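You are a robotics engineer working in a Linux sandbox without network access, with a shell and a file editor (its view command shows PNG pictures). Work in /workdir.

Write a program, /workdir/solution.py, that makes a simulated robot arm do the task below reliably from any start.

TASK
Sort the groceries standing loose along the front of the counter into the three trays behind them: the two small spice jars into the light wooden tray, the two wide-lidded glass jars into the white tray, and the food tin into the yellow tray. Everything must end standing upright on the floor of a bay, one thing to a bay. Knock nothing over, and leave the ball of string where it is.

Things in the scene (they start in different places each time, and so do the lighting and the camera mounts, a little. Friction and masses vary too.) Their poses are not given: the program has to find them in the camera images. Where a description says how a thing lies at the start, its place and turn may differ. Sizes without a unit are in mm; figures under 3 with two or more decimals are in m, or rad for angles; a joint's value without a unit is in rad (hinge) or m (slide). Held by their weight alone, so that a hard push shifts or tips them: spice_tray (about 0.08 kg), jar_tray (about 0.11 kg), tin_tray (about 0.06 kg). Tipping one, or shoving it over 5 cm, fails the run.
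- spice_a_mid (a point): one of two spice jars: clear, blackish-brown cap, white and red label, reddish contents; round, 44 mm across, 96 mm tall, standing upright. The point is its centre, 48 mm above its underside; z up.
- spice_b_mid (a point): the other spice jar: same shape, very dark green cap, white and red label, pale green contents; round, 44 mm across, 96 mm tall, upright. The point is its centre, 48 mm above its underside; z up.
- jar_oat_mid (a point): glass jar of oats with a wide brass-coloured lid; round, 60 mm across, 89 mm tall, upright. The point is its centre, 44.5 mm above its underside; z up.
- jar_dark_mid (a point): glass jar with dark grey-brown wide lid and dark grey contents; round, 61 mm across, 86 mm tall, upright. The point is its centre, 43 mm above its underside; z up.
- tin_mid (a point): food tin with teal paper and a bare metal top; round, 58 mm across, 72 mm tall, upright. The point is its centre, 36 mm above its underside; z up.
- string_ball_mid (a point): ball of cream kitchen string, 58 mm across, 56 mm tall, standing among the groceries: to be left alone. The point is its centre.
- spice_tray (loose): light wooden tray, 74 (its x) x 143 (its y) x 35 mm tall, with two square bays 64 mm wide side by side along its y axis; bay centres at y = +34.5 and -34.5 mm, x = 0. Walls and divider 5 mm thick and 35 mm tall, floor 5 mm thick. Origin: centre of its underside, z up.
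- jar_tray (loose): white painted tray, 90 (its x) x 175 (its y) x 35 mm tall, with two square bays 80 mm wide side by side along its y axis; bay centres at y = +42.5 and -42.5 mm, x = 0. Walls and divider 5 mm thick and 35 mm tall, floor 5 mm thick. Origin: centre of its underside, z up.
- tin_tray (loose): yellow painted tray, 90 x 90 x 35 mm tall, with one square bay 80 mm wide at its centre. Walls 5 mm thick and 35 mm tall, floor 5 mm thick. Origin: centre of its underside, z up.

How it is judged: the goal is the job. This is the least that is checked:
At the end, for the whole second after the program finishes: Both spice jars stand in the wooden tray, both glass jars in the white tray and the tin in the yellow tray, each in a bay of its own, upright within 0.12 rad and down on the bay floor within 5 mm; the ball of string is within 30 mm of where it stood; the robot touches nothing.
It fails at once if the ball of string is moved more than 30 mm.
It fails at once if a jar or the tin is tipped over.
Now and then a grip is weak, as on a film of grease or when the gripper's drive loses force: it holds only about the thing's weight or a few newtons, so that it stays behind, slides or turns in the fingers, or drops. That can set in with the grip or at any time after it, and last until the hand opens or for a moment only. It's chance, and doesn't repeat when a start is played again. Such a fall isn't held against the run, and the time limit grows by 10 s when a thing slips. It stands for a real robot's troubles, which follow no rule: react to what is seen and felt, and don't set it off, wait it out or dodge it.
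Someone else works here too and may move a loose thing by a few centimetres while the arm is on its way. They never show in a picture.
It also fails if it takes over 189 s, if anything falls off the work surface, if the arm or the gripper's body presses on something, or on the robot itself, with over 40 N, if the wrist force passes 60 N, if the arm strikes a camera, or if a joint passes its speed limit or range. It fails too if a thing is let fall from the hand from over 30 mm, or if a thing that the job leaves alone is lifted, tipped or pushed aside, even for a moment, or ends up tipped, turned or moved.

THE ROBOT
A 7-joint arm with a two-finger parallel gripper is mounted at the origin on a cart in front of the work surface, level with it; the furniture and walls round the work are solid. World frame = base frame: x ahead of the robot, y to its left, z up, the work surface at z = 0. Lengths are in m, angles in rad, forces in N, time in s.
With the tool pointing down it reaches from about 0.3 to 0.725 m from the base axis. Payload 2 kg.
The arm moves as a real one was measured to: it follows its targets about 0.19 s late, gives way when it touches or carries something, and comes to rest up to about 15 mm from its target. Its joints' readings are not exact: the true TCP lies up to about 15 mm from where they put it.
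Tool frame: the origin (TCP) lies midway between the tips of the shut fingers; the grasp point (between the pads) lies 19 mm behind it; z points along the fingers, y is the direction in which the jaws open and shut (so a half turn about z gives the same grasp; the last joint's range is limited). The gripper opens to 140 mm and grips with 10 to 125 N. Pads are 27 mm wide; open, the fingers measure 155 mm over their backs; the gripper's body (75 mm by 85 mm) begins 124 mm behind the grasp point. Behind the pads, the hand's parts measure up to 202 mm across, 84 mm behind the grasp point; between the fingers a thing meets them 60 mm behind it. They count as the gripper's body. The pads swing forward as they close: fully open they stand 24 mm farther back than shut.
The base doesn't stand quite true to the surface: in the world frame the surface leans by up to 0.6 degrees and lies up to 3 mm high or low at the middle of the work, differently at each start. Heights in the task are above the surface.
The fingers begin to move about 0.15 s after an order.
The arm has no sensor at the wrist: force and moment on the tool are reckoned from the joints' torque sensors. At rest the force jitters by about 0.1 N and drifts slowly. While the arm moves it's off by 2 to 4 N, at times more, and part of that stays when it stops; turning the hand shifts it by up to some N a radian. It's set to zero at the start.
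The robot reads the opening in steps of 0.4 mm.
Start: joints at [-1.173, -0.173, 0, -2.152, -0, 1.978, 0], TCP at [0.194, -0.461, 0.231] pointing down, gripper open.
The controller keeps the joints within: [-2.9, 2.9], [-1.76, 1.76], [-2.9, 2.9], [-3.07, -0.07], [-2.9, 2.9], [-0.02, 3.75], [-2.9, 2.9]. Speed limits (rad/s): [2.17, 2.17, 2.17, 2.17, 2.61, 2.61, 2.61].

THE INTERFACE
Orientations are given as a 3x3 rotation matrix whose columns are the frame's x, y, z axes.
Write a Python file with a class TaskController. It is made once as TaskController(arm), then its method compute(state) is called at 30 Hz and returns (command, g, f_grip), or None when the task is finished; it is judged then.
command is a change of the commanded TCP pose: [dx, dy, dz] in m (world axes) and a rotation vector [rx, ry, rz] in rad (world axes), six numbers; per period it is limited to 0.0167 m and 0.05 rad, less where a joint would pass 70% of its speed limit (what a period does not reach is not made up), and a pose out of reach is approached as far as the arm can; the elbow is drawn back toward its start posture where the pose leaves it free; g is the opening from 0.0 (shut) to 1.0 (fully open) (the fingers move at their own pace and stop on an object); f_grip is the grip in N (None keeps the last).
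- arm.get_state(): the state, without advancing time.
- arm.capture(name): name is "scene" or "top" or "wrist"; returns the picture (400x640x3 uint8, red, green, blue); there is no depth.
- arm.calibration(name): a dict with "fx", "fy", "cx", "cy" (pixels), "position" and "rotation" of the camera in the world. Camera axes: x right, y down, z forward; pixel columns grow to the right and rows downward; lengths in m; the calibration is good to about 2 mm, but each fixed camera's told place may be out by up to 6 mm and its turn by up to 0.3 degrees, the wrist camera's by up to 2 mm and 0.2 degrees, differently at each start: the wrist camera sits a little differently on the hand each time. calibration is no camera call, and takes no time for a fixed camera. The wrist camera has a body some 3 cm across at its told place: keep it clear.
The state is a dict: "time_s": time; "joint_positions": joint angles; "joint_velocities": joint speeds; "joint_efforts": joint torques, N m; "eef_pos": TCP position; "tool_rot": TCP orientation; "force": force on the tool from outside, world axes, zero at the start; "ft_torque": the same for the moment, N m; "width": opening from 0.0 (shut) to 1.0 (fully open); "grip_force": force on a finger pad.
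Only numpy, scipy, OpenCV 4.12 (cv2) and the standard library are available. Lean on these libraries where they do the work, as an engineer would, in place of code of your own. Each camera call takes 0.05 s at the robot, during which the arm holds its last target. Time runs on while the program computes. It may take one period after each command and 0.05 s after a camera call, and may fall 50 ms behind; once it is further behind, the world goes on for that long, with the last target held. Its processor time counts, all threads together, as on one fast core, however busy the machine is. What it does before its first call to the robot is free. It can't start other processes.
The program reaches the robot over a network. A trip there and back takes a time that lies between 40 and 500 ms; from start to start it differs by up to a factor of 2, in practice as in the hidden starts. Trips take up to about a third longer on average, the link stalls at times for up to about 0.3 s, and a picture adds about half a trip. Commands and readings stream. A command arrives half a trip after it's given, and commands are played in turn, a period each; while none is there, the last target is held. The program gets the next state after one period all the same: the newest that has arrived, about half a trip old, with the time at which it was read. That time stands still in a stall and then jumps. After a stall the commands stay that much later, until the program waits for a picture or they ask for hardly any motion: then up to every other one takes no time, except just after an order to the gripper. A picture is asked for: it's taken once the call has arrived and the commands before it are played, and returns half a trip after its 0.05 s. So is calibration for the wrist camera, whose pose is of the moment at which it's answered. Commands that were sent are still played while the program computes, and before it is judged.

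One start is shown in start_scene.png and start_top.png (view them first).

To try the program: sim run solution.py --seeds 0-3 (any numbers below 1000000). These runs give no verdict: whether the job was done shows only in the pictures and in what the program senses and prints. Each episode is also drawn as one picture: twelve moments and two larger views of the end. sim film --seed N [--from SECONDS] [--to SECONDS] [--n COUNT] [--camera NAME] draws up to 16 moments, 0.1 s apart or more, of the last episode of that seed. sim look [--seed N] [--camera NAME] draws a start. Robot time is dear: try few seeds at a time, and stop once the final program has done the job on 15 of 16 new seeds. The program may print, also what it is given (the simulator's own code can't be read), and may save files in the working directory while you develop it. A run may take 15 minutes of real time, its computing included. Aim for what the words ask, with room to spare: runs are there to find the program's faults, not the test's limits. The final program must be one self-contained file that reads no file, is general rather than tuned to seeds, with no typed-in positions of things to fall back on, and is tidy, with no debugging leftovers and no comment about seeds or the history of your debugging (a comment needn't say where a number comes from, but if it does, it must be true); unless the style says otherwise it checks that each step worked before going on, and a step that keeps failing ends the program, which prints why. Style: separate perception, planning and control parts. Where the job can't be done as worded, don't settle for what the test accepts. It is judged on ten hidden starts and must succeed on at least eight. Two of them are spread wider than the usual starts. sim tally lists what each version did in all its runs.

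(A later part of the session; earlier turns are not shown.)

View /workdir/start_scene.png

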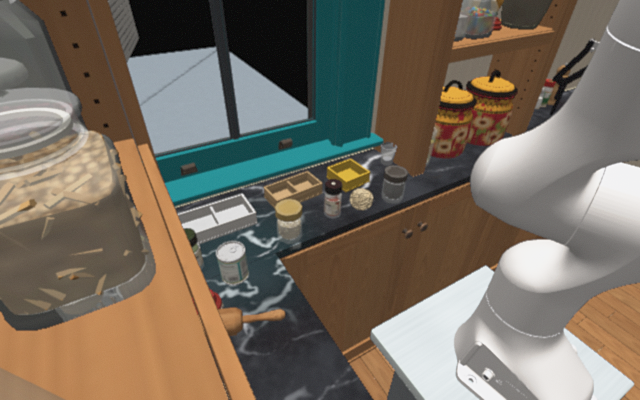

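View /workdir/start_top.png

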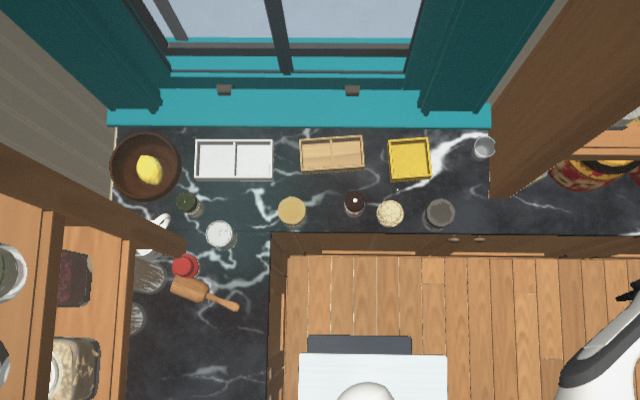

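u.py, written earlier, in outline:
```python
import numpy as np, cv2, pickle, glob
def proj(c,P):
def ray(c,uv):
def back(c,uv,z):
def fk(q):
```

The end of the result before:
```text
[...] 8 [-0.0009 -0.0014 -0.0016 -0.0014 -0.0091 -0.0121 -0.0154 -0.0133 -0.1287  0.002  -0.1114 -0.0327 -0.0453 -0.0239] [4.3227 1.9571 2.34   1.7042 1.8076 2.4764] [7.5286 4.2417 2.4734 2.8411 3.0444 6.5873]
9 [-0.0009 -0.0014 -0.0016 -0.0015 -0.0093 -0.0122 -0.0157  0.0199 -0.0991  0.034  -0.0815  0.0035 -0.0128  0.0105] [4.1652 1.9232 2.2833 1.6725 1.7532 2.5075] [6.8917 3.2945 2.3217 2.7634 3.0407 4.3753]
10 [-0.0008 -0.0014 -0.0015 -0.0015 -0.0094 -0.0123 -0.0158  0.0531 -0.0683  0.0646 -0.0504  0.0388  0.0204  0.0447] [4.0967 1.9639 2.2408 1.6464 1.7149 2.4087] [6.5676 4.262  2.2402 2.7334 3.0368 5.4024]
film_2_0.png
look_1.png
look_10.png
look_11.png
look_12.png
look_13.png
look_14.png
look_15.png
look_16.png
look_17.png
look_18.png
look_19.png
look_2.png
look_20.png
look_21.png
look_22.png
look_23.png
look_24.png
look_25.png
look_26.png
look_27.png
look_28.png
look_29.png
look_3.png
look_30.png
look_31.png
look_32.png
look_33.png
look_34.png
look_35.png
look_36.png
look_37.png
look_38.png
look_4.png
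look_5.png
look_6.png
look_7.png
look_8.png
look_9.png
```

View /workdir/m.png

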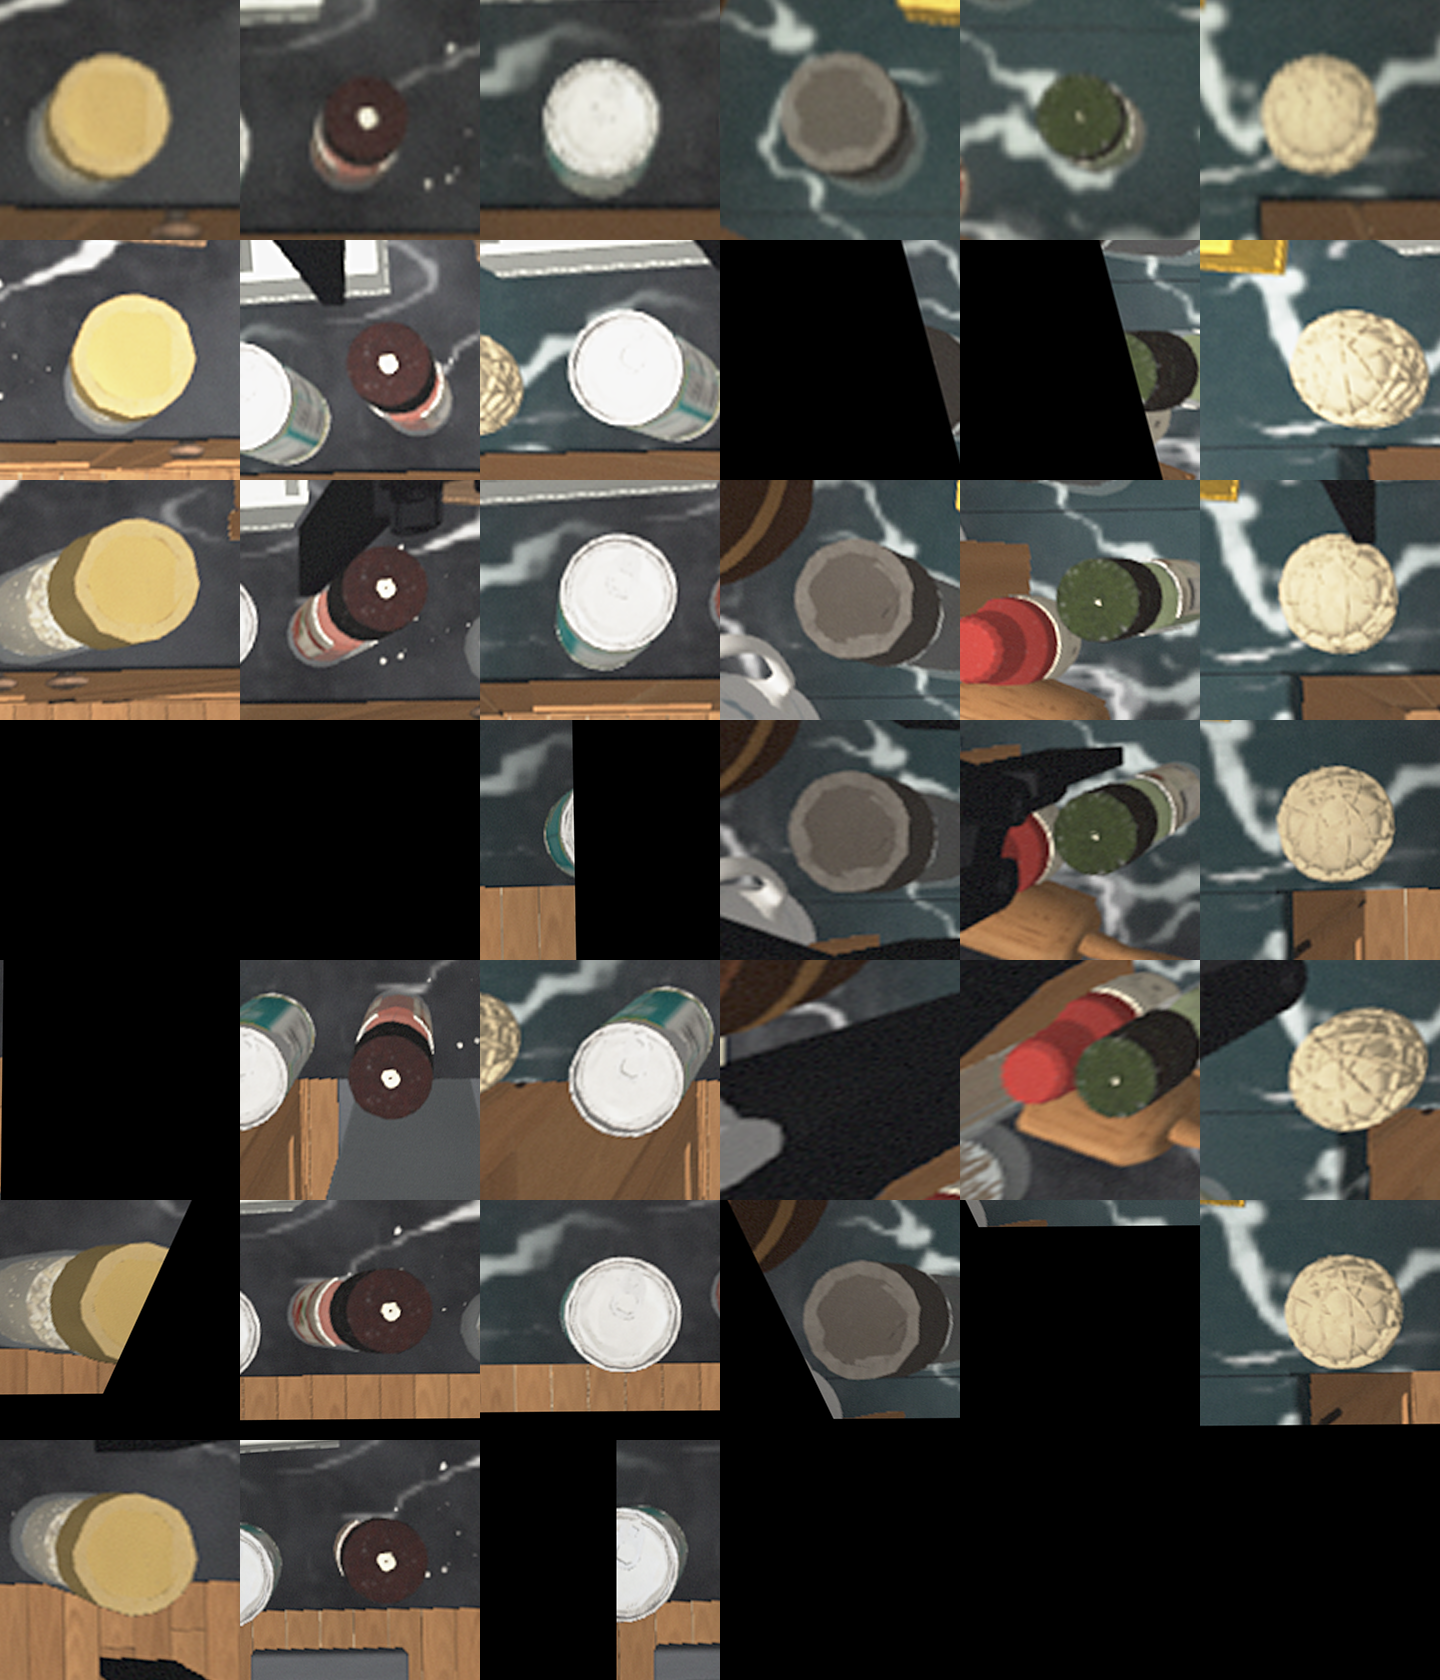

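```bash
cd /workdir; cat > reg.py <<'E'
from u import *
D=pickle.load(open(glob.glob('d/probe*')[0],'rb'));ref,c=D['top']
sift=cv2.SIFT_create();m=np.zeros((400,640),np.uint8);m[70:400,90:540]=255
g=lambda i:cv2.equalizeHist(cv2.cvtColor(i,cv2.COLOR_RGB2GRAY))
k0,d0=sift.detectAndCompute(g(ref),m);out=[]
for i in list(range(1,7))+list(range(9,39)):
    im=cv2.imread(f'pics/look_{i}.png')[...,::-1].copy();k,d=sift.detectAndCompute(g(im),None)
    M=[a for a,b in cv2.BFMatcher().knnMatch(d,d0,k=2) if a.distance<.75*b.distance]
    H,inl=cv2.findHomography(np.float32([k[a.queryIdx].pt for a in M]),np.float32([k0[a.trainIdx].pt for a in M]),cv2.RANSAC,1.5)
    out.append(cv2.warpPerspective(im,H,(640,400),flags=cv2.INTER_CUBIC))
pickle.dump((out,c),open('d/tops.pkl','wb'))
C=[o[110:300,110:510,::-1] for o in out]
cv2.imwrite('m.png',np.vstack([np.hstack(C[k:k+4]) for k in range(0,36,4)]))
E
python3 reg.py
```

View /workdir/m.png

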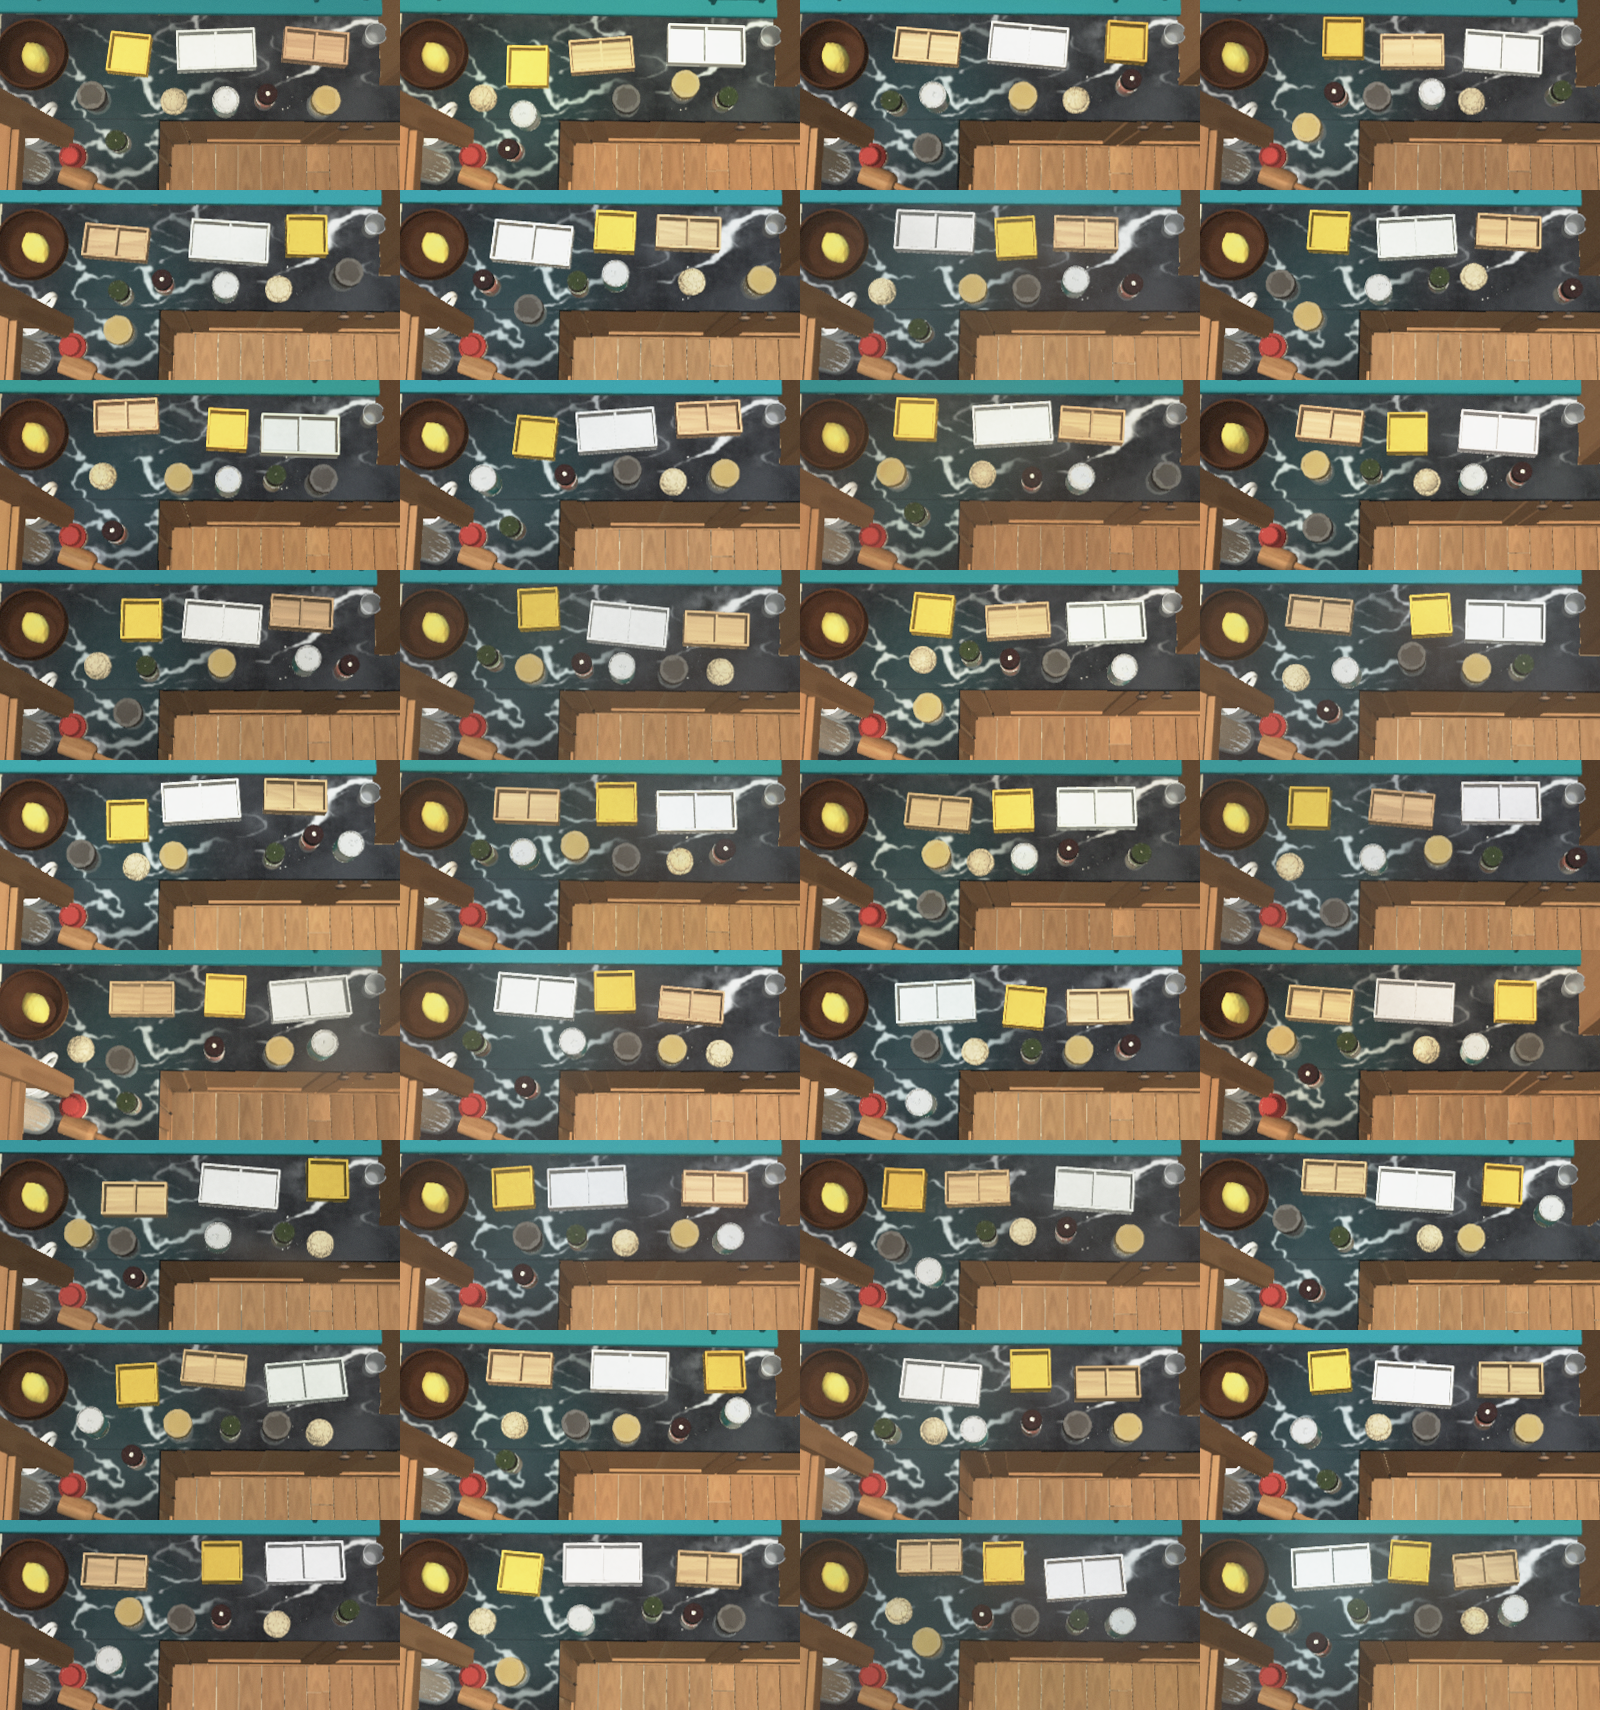

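```bash
cd /workdir; mkdir -p src; cat > src/0_head.py <<'E'
"""Sort the groceries on the counter into their trays.

Perception   finds lids and tray rims in the top and wrist pictures and keeps a map of them.
Planning     chooses hand poses and paths that clear the furniture and the things on the map.
Control      follows paths, works the gripper and feels for contact.
TaskController strings these together, checking each step before it goes on.

Lengths are in m, angles in rad, forces in N. The map is in the frame of the top camera's
calibration; the arm's readings differ from it by an offset that the wrist camera measures.
A hand pose is (x, y, z, yaw, tilt): the tilt leans the hand back toward its camera.
"""
from collections import deque
from dataclasses import dataclass

import cv2
import numpy as np
from scipy import ndimage, sparse
from scipy.optimize import least_squares
from scipy.sparse.csgraph import dijkstra
from scipy.spatial.transform import Rotation

cv2.setNumThreads(1)


# ----------------------------------------------------------------------------- the task

@dataclass(frozen=True)
class Thing:
    radius: float
    height: float
    lid_radius: float
    lid_height: float
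    colour: tuple        # CIE Lab of the lid
    spread: tuple        # how far L, a and b may stray
    tray: str = None     # None: to be left alone


@dataclass(frozen=True)
class Tray:
    size: tuple
    bays: tuple          # bay centres along the tray's y axis
    bay_width: float
    colour: tuple
    spread: tuple


THINGS = {
    "red spice": Thing(.022, .096, .0207, .096, (19, 12, 5), (9, 6, 6), "wooden tray"),
    "green spice": Thing(.022, .096, .0207, .096, (28, -11, 16), (10, 7, 7), "wooden tray"),
    "oat jar": Thing(.030, .089, .0300, .089, (76, 2, 42), (16, 9, 12), "white tray"),
    "dark jar": Thing(.0305, .086, .0300, .086, (46, 3, 5), (12, 4, 5), "white tray"),
    "tin": Thing(.029, .072, .0285, .072, (91, 0, 0), (13, 6, 7), "yellow tray"),
    "string": Thing(.029, .056, .0290, .030, (81, 2, 23), (15, 7, 8)),
}
TRAYS = {
    "wooden tray": Tray((.074, .143), (-.0345, .0345), .064, (76, 10, 28), (15, 8, 11)),
    "white tray": Tray((.090, .175), (-.0425, .0425), .080, (93, 0, 0), (12, 7, 8)),
    "yellow tray": Tray((.090, .090), (0.,), .080, (85, 0, 62), (15, 12, 14)),
}
GROCERIES = [name for name, thing in THINGS.items() if thing.tray]
RIM_HEIGHT, WALL, BAY_FLOOR = .035, .005, .005
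WORK_CENTRE, WORK_HALF = np.array([.48, .09]), np.array([.22, .40])   # where to search


class StepFailed(Exception):
    """A step did not work; the message says why."""


def turn2d(angle):
    c, s = np.cos(angle), np.sin(angle)
    return np.array([[c, -s], [s, c]])


E
cat > src/1_perc.py <<'E'
# --------------------------------------------------------------------------- perception

class View:
    """A picture with its camera pose and a mask of the pixels that nothing known hides."""

    def __init__(self, image, lens, position, rotation):
        self.lab = cv2.cvtColor(image.astype(np.float32) / 255, cv2.COLOR_RGB2Lab)
        self.focal = np.array([lens["fx"], lens["fy"]])
        self.centre = np.array([lens["cx"], lens["cy"]])
        self.position, self.rotation = np.array(position), np.array(rotation)
        self.clear = np.ones(image.shape[:2], np.uint8)

    def project(self, points):
        local = (points - self.position) @ self.rotation
        return local[..., :2] / np.maximum(local[..., 2:], .01) * self.focal + self.centre

    def slide(self, point, z):
        """The point at height z on the line of sight through `point`."""
        sight = point - self.position
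        return self.position + sight * (z - self.position[2]) / sight[2]

    def hide_spheres(self, centres, radii):
        depth = (centres - self.position) @ self.rotation[:, 2]
        for pixel, radius, d in zip(self.project(centres), radii, depth):
            if d > .05:
                size = int(1.15 * self.focal[0] * radius / d) + 2
                cv2.circle(self.clear, pixel.round().astype(int).tolist(), size, 0, -1)

    def hide_cylinder(self, base, radius, height):
        ring = np.c_[radius * compass(16), np.zeros(16)] + base
        pixels = self.project(np.r_[ring, ring + (0, 0, height)]).clip(-3000, 3000)
        cv2.fillConvexPoly(self.clear, cv2.convexHull(pixels.round().astype(np.int32)), 0)

    def sample(self, xy, z):
        """Colours, and whether they can be seen, at a 2D array of places on the level z."""
        points = np.concatenate([xy, np.full(xy.shape[:-1] + (1,), z)], -1)
        pixels = self.project(points).astype(np.float32)
        return (cv2.remap(self.lab, pixels, None, cv2.INTER_LINEAR),
                cv2.remap(self.clear, pixels, None, cv2.INTER_NEAREST) > 0)


@dataclass
class Sighting:
    point: np.ndarray    # centre of the lid or rim, its height taken from its apparent size
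    yaw: float
    score: float         # 0 to 1: how well outline and colour fit
    seen: float          # share of the outline that is in view


def compass(count):
    angles = np.arange(count) * 2 * np.pi / count
    return np.c_[np.cos(angles), np.sin(angles)]


def grid(half, step):
    nx, ny = np.ceil(np.broadcast_to(half, 2) / step).astype(int)
    return step * np.stack(np.mgrid[-nx:nx + 1, -ny:ny + 1], -1)


def likeness(lab, kind):
    error = (lab - np.float32(kind.colour)) / np.float32(kind.spread)
    return np.exp(-.5 * np.einsum("...i,...i", error, error))


def contrast_map(match, visible, inside, outside):
    """Mean match under the `inside` stencil less that under `outside`, at every place."""
    means = []
    for stencil in (inside, outside):
        stencil = (stencil / stencil.sum()).astype(np.float32)
        total, weight = (cv2.filter2D(a.astype(np.float32), -1, stencil, borderType=cv2.BORDER_CONSTANT)
                         for a in (match * visible, visible))
        means.append(total / np.maximum(weight, .35))
    return means[0] - means[1]


def trace_outline(view, points, normals, z, reach):
    """How far out along each normal the colour found just inside the outline ends.

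    Returns these distances, whether each is a clear edge, whether it is in view, and the colour.
    """
    pixel = np.linalg.norm(view.position - (*points.mean(0), z)) / view.focal[0]
    step = pixel / 3
    count = int((reach + 2 * pixel) / step)
    along = np.arange(-count, count + 1) * step
    lab, visible = view.sample(points[:, None] + along[:, None] * normals[:, None], z)
    visible = visible.all(1)
    if visible.sum() < 6:
        return np.zeros(len(points)), np.zeros_like(visible), visible, None
    colour = np.median(lab[visible][:, np.abs(along + .0025) < .0012].reshape(-1, 3), 0)
    unlike = np.linalg.norm(lab - colour, axis=2)
    rise = ndimage.gaussian_filter1d(unlike, 1.5, axis=1, order=1) * 3
    before = np.roll(unlike, 5, axis=1)
    merit = np.minimum(rise, 10 + .1 * rise) / (1 + (before / 15) ** 2) * (np.abs(along) <= reach)
    best = merit.argmax(1)
    rows = np.arange(len(points))
    near = np.clip(best[:, None] + np.arange(-3, 4), 0, len(along) - 1)
    weight = np.maximum(rise[rows[:, None], near], 0) ** 2 + 1e-9
    distance = (weight * along[near]).sum(1) / weight.sum(1)
    return distance, visible & (merit[rows, best] > 1.5), visible, colour


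def fit_outline(view, kind, points, normals, xy, yaw, z, turns):
    """Fit place, turn and apparent size of a level outline to the edges near it."""
    centre = np.r_[xy, z]
    for reach in (.004, .003, .002):
        turn = turn2d(yaw).T
        p, n = points @ turn, normals @ turn
        distance, sharp, visible, colour = trace_outline(view, p + centre[:2], n, centre[2], reach)
        if sharp.sum() < .25 * len(p):
            return None
        lever = (p[:, 0] * n[:, 1] - p[:, 1] * n[:, 0]) * turns
        design = np.c_[n, lever, (p * n).sum(1)]
        solution, weight = np.zeros(4), sharp * 1.
        for scale in (.002, .0015, .001, .0007, .0007):
            normal = design.T @ (design * weight[:, None]) + np.diag([1e-2, 1e-2, 1e-5, 2e-4])
            solution = np.linalg.solve(normal, design.T @ (weight * distance))
            residual = distance - design @ solution
            weight = sharp / (1 + (residual / scale) ** 2) ** 2
        centre = view.position + (centre + np.r_[solution[:2], 0] - view.position) / (1 + solution[3])
        yaw += solution[2]
    support = (sharp & (np.abs(residual) < .0013)).sum() / visible.sum()
    return Sighting(centre, yaw, support * likeness(colour, kind) ** .25, visible.mean())


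def find_lids(view, thing, xy, half, z, count=2):
    """The best candidates for a thing's lid at about height z, within `half` of xy."""
    step, radius = .002, thing.lid_radius
    places = grid(half + radius + .006, step) + xy
    lab, visible = view.sample(places, z)
    stencil = np.linalg.norm(grid(radius + .006, step), axis=2)
    contrast = contrast_map(likeness(lab, thing), visible, (stencil < radius) & (stencil > .3 * radius),
                            (stencil > radius + .001) & (stencil < radius + .006))
    contrast[(np.abs(places - xy) > half).any(2)] = 0
    ring, found = compass(60), []
    for _ in range(count):
        peak = np.unravel_index(contrast.argmax(), contrast.shape)
        if contrast[peak] < .08:
            break
        sighting = fit_outline(view, thing, radius * ring, ring, places[peak], 0., z, turns=False)
        if sighting and abs(sighting.point[2] - z) < .15 * (view.position[2] - z):
            sighting.score *= min(1., contrast[peak] / .4) ** .5
            found.append(sighting)
        contrast[np.linalg.norm(places - places[peak], axis=2) < radius] = 0
    return sorted(found, key=lambda s: -s.score)


def find_tray(view, tray, xy, half, z, yaws):
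    """The best fit of a tray's rim at about height z, within `half` of xy, or None."""
    step, corner = .002, np.array(tray.size) / 2
    extent = np.linalg.norm(corner) + .006
    places = grid(half + extent, step) + xy
    lab, visible = view.sample(places, z)
    match, stencil, best = likeness(lab, tray), grid(extent, step), (0., None, None)
    for yaw in yaws:
        beyond = (np.abs(stencil @ turn2d(yaw)) - corner).max(2)
        contrast = contrast_map(match, visible, (beyond < 0) & (beyond > -WALL), (beyond > .001) & (beyond < .006))
        contrast[(np.abs(places - xy) > half).any(2)] = 0
        peak = np.unravel_index(contrast.argmax(), contrast.shape)
        if contrast[peak] > best[0]:
            best = (contrast[peak], places[peak], yaw)
    if best[0] < .1:
        return None
    points, normals = [], []
    for normal in np.round(compass(4)):
        side = normal[::-1]
        length = abs(side @ corner) - .005
        for s in np.arange(-length, length, .004):
            points.append(normal * corner + s * side)
            normals.append(normal)
    return fit_outline(view, tray, np.array(points), np.array(normals), best[1], best[2], z, turns=True)


E
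cat src/0_head.py src/1_perc.py > perc.py
cat > t1.py <<'E'
from u import *
from perc import *
import time
tops,c=pickle.load(open('d/tops.pkl','rb'))
out=[];S={k:[] for k in list(THINGS)+list(TRAYS)}
for im in tops:
    t0=time.time();v=View(im,c,c['position'],c['rotation']);o=cv2.resize(im,None,fx=1,fy=1)[...,::-1].copy()
    for i,(n,t) in enumerate(THINGS.items()):
        f=find_lids(v,t,WORK_CENTRE,WORK_HALF,t.lid_height,3)
        if not f: print('none',n);continue
        s=f[0];p=v.slide(s.point,t.lid_height)
        col=np.median(v.sample((compass(30)*t.lid_radius*.8+p[:2])[None],p[2])[0][0],0)
        S[n].append([s.score,f[1].score if len(f)>1 else 0,s.point[2]-p[2],*col,*p[:2]])
        cv2.putText(o,n[:2],tuple(int(a) for a in v.project(p)-[8,-4]),0,.5,(255,0,255),1)
    for n,t in TRAYS.items():
        s=find_tray(v,t,WORK_CENTRE,WORK_HALF,.035,np.arange(-.6,.61,.1))
        if not s: print('none',n);continue
        p=v.slide(s.point,.035);P=(np.array([[1,1],[1,-1],[-1,-1],[-1,1]])*t.size/2)@turn2d(s.yaw).T+p[:2]
        cv2.polylines(o,[v.project(np.c_[P,[.035]*4]).round().astype('i4')],True,(0,0,255))
        col=np.median(v.sample((compass(30)*.02+p[:2])[None],p[2])[0][0],0)
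        S[n].append([s.score,s.yaw,s.point[2]-p[2],*col,*p[:2]])
    out.append(o[110:300,110:510])
print(time.time()-t0)
for n in S: a=np.array(S[n]);print(n);print(' ',a.min(0));print(' ',a.mean(0));print(' ',a.max(0))
cv2.imwrite('m.png',np.vstack([np.hstack(out[k:k+4]) for k in range(0,36,4)]))
log,P=pickle.load(open('d/p2.pkl','rb'))
im,c=P[0][1:3];v=View(im,c,c['position'],c['rotation']);M={}
for n,t in THINGS.items(): M[n]=v.slide(find_lids(v,t,WORK_CENTRE,WORK_HALF,t.lid_height,3)[0].point,t.lid_height)
for n,t in TRAYS.items(): M[n]=v.slide(find_tray(v,t,WORK_CENTRE,WORK_HALF,.035,np.arange(-.6,.61,.1)).point,.035)
for _,im,c,st in [p for p in P if p[0]=='wrist'][1:]:
    v=View(im,c,c['position'],c['rotation']);print(st['eef_pos'])
    v.clear=(cv2.dilate((cv2.blur(im,(9,9)).max(2)<35).astype('u1'),np.ones((9,9)))==0).astype('u1')
    for n in M:
        if n in THINGS: f=find_lids(v,THINGS[n],M[n][:2],.05,M[n][2]);s=f[0] if f else None
        else: s=find_tray(v,TRAYS[n],M[n][:2],.05,.035,np.arange(-.2,.21,.1))
        if s: print('   %-12s'%n,((s.point-M[n])*1e3).round(1),'%.2f %.2f %.3f'%(s.score,s.seen,s.yaw))
E
python3 t1.py
```

View /workdir/m.png

```text
1.589719295501709
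red spice
  [ 0.2538  0.      0.0135 18.892   3.5221  2.665   0.3427 -0.2309]
  [ 0.6268  0.1157  0.0965 23.083   6.59    4.442   0.4399  0.0943]
  [ 0.8119  0.1655  0.1318 29.9097  8.0278  6.177   0.5009  0.3802]
green spice
  [ 0.2794  0.     -0.0153 29.5866 -9.7939  7.8124  0.3393 -0.2008]
  [ 0.7629  0.0642  0.0233 33.6977 -8.0297 12.7935  0.4446  0.1552]
  [ 0.9122  0.1867  0.1287 40.1427 -5.4562 15.3199  0.4904  0.4039]
oat jar
  [ 0.7275  0.199  -0.0096 67.958  -2.7325 27.2431  0.3417 -0.2009]
  [ 0.8421  0.3226  0.0065 76.2185 -0.212  31.653   0.4479  0.1332]
  [ 0.9405  0.509   0.0179 81.6111  2.9942 35.8921  0.4845  0.3928]
dark jar
  [ 0.7539  0.1106 -0.0217 43.7568 -1.3624  3.6792  0.3406 -0.212 ]
  [ 0.8787  0.291  -0.0081 48.0838  0.0794  5.7445  0.4438  0.1471]
  [ 0.9331  0.438   0.0041 51.7625  1.2785  9.6803  0.4965  0.3895]
tin
  [ 0.619   0.1998 -0.001  81.8336 -2.8184  0.5472  0.3421 -0.1851]
  [ 0.7663  0.2497  0.034  87.5774 -1.4031  2.9366  0.4568  0.0966]
  [ 0.8798  0.2965  0.0481 90.9361 -0.7433  8.2926  0.5222  0.3862]
string
  [ 0.7527  0.1726  0.0403 69.673  -2.6561 19.465   0.4428 -0.1238]
  [ 0.8844  0.4907  0.0698 78.4364 -0.8661 22.6454  0.4627  0.1395]
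  [ 0.9696  0.8915  0.1051 84.5344  0.8721 31.913   0.4899  0.4006]
wooden tray
  [ 0.7488 -0.1042 -0.0059 69.4418 -3.2644 24.6945  0.5527 -0.1175]
  [ 0.8979 -0.0314  0.0158 81.605   2.3247 28.3285  0.5803  0.101 ]
  [ 0.9527  0.0856  0.0325 88.7315  8.1767 34.1058  0.606   0.3296]
white tray
  [ 0.778  -0.1046 -0.0062 91.323  -2.6003 -1.0518  0.557  -0.1042]
  [ 0.9396 -0.0124  0.0131 94.5017 -0.7964  1.2449  0.5763  0.0601]
  [ 0.9935  0.0913  0.0254 97.0459  0.1875  6.0244  0.5937  0.2926]
yellow tray
  [  0.8086  -0.1018  -0.0075  77.068  -12.7611  54.1837   0.5363  -0.1446]
  [ 0.9194 -0.0133  0.0222 85.8998 -5.7696 57.7684  0.581   0.1528]
  [ 0.9776  0.0931  0.0354 92.4872  2.6082 59.4866  0.6016  0.3536]
[ 0.4548 -0.0961  0.198 ]
   red spice    [ -2.6 -12.5   4.3] 0.81 1.00 0.000
   green spice  [ -8.6 -20.1   1.1] 0.76 0.30 0.000
   oat jar      [ -1.3 -10.9   4.6] 0.72 1.00 0.000
   tin          [ -5.6 -13.9   5.4] 0.98 1.00 0.000
   string       [ -8.6 -19.5   0. ] 0.64 1.00 0.000
   wooden tray  [ -2.4 -10.3   7.6] 0.71 1.00 -0.075
   white tray   [ -6.1 -10.8   1.1] 0.63 0.94 0.067
   yellow tray  [ -9.2 -11.2  -1.7] 0.74 1.00 -0.074
[0.4546 0.0998 0.1508]
   red spice    [ 3.6 -6.   8.4] 0.91 0.77 0.000
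   green spice  [ -2.  -11.1   2. ] 0.83 1.00 0.000
   oat jar      [ 5.2 -7.1  7.1] 0.92 1.00 0.000
   dark jar     [-3.1 -6.6 -1.1] 0.87 1.00 0.000
   tin          [ 0.7 -7.1  8.8] 0.98 1.00 0.000
   string       [ -2.2 -11.2  16.4] 0.78 0.90 0.000
   wooden tray  [ 5.5 -6.4  9.3] 0.95 0.34 -0.086
   white tray   [-1.9 -5.2 11.8] 0.98 0.73 0.065
   yellow tray  [-3.5 -8.2  6.3] 0.82 0.61 -0.081
[0.4542 0.1016 0.1507]
   red spice    [ 3.6 -7.9  9.8] 0.94 1.00 0.000
   green spice  [ -0.2 -19.4   7.9] 0.84 0.53 0.000
   tin          [ 1.4 -9.4  7.9] 0.87 1.00 0.000
   string       [ -0.7 -12.4  14.6] 0.81 1.00 0.000
   wooden tray  [ 5.2 -6.6  9.3] 0.97 0.42 -0.080
   white tray   [ 0.4 -7.1  8.3] 0.98 0.84 0.064
   yellow tray  [-1.9 -4.1  0.7] 0.99 0.47 -0.074
[0.4541 0.2715 0.1478]
   green spice  [  2.1 -10.7   3.5] 0.90 0.90 0.000
   dark jar     [-0.1 -7.   2.5] 0.97 1.00 0.000
   tin          [  3.7  -3.6 -18.7] 0.03 0.30 0.000
   string       [ 3.6 -9.3 12.3] 0.92 1.00 0.000
   white tray   [ 4.5 -6.1 10.9] 0.98 0.51 0.062
   yellow tray  [ 1.5 -6.6  8.6] 0.96 0.85 -0.083
[0.5785 0.2802 0.1475]
   green spice  [  2.3 -13.5  -0.1] 0.87 0.93 0.000
   dark jar     [-1.7 -9.  -2.8] 0.93 0.75 0.000
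   string       [  4.6 -12.9  11. ] 0.78 1.00 0.000
   white tray   [  5.3 -10.    7.5] 0.98 0.46 0.059
   yellow tray  [  2.2 -10.2   5.1] 0.92 0.95 -0.084
[0.5875 0.0971 0.1445]
   red spice    [  3.7 -12.9   4.5] 0.94 1.00 0.000
   green spice  [ -3.  -15.1  -3. ] 0.89 1.00 0.000
   tin          [  0.7 -13.2   2.5] 0.93 1.00 0.000
   string       [ -2.8 -11.8   6.3] 0.71 1.00 0.000
   wooden tray  [  3.3 -11.7   6. ] 1.00 0.26 -0.086
   white tray   [ -0.4 -11.6   4.3] 0.98 0.94 0.058
   yellow tray  [ -3.4 -11.5   1.2] 0.81 0.54 -0.079
[0.5808 0.1001 0.1455]
   red spice    [ 4.8 -8.6  7.1] 0.92 0.90 0.000
   oat jar      [  5.3 -10.8   5.7] 0.87 0.50 0.000
   dark jar     [-4.3 -7.7 -4.1] 0.97 1.00 0.000
   tin          [ 2.1 -9.4  6.6] 0.84 1.00 0.000
   string       [ -0.2 -12.4   9.1] 0.95 1.00 0.000
   wooden tray  [ 4.8 -6.6 11.9] 1.00 1.00 -0.078
   white tray   [ 0.9 -8.9  7.3] 0.98 0.94 0.065
   yellow tray  [-2.1 -8.8  2.1] 0.94 1.00 -0.074
[ 0.5574 -0.0967  0.1467]
   red spice    [  1.6 -11.8   5. ] 0.91 1.00 0.000
   oat jar      [  0.  -12.9   3.3] 0.82 0.62 0.000
   tin          [ -2.9 -12.5   1.6] 0.98 0.55 0.000
   wooden tray  [  0.4 -10.2   7.4] 0.82 0.86 -0.081
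   white tray   [ -3.9 -11.1   4.5] 0.98 0.46 0.060
[ 0.4581 -0.0979  0.1481]
   red spice    [ 1.4 -8.  10.8] 0.93 1.00 0.000
   oat jar      [  0.5 -10.5   2.9] 0.90 1.00 0.000
   tin          [ -2.6 -10.3   3. ] 0.91 0.52 0.000
   wooden tray  [ 0.3 -8.   6.1] 0.99 0.96 -0.079
   white tray   [-4.1 -8.5  2.7] 0.98 0.44 0.064
```

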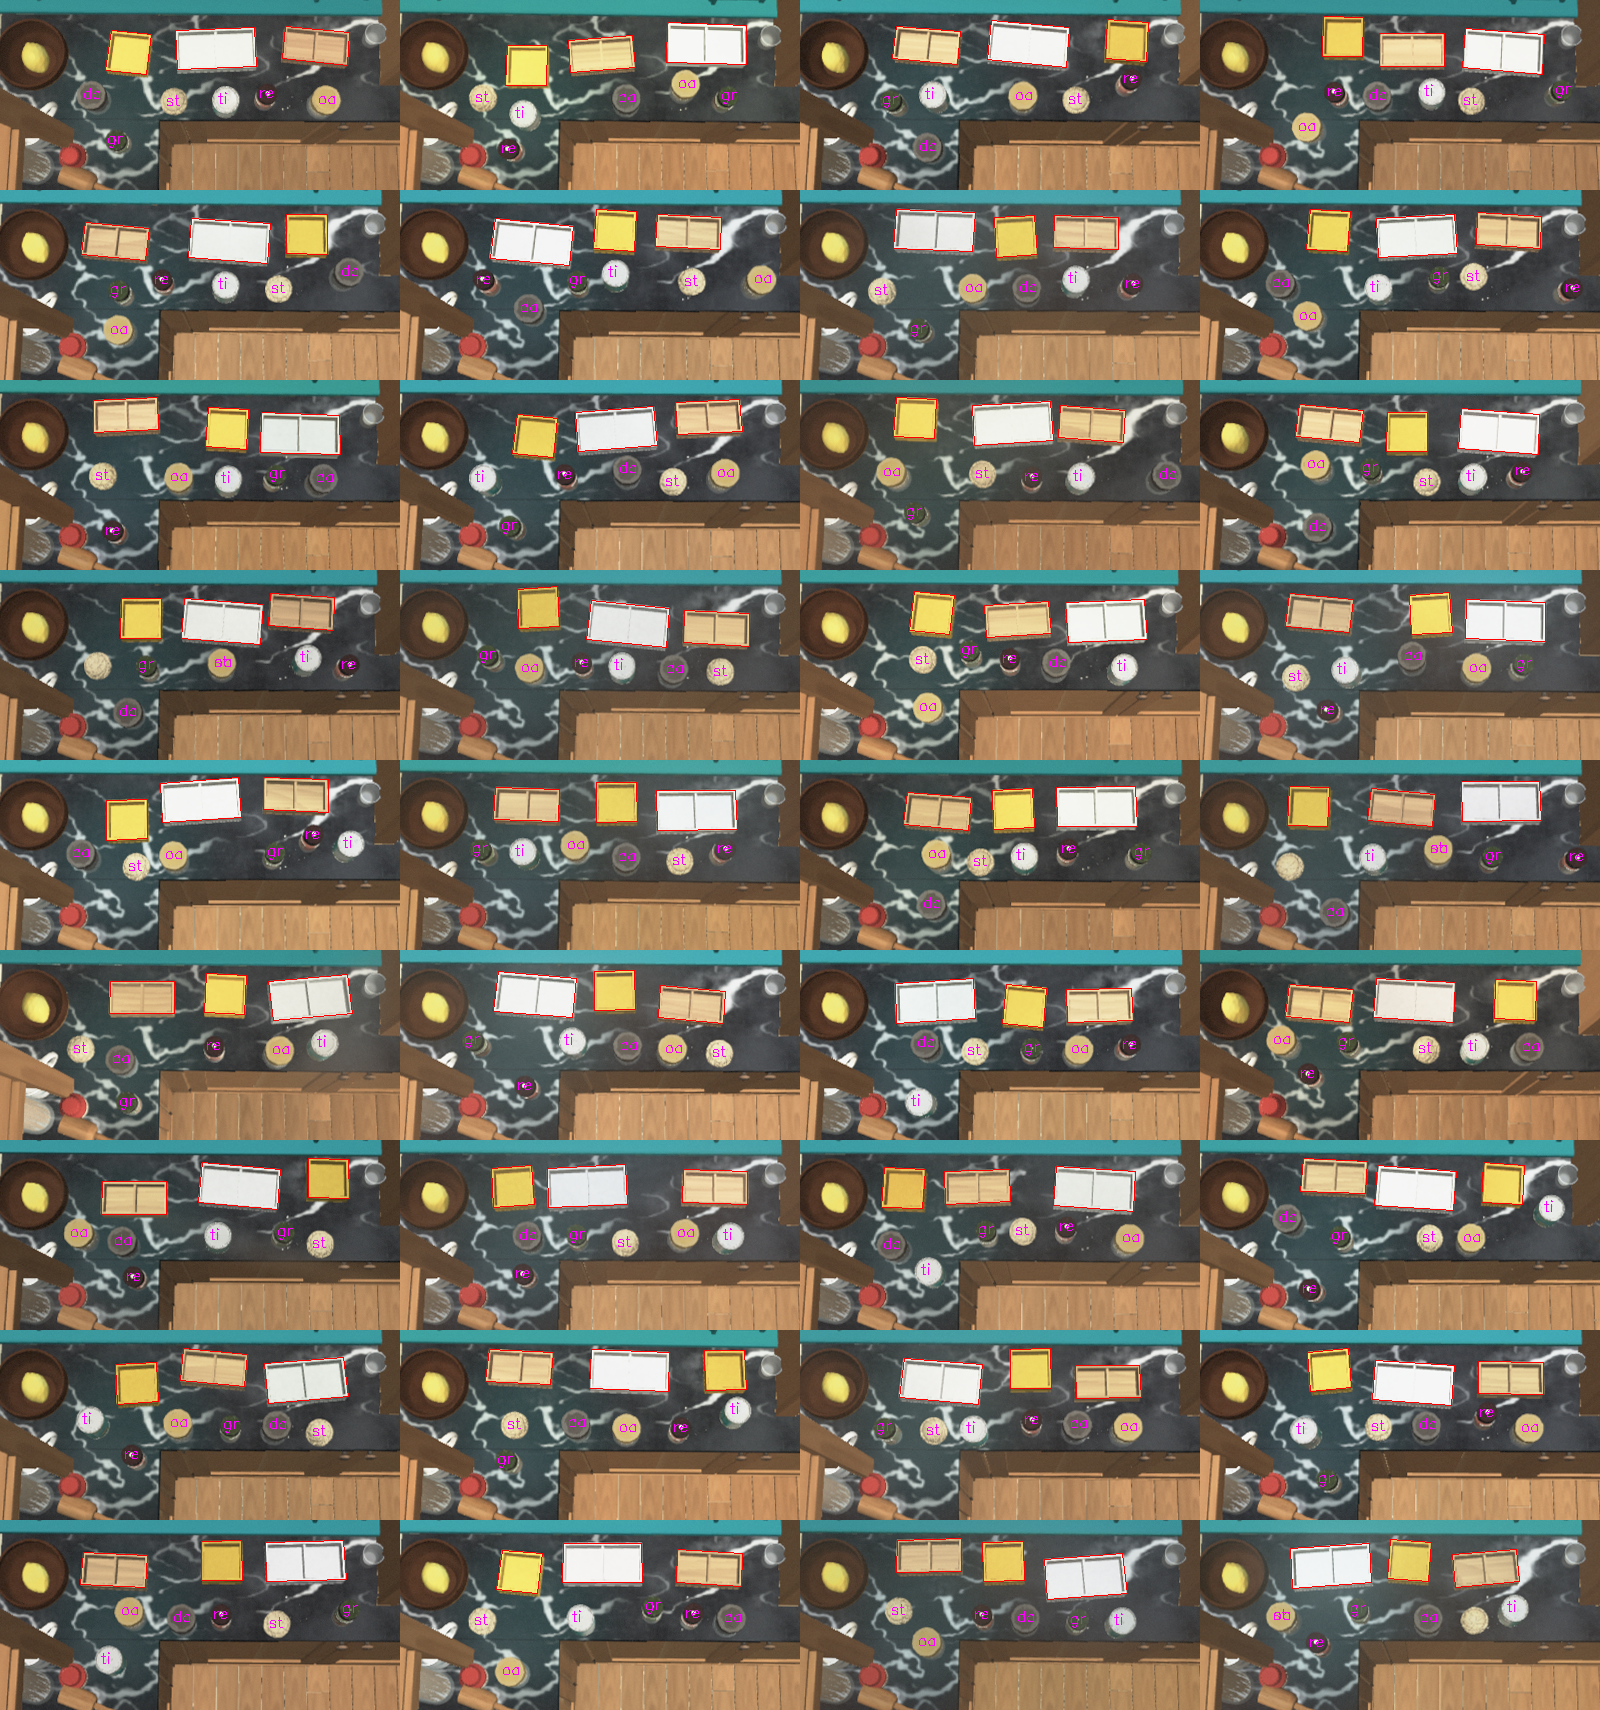

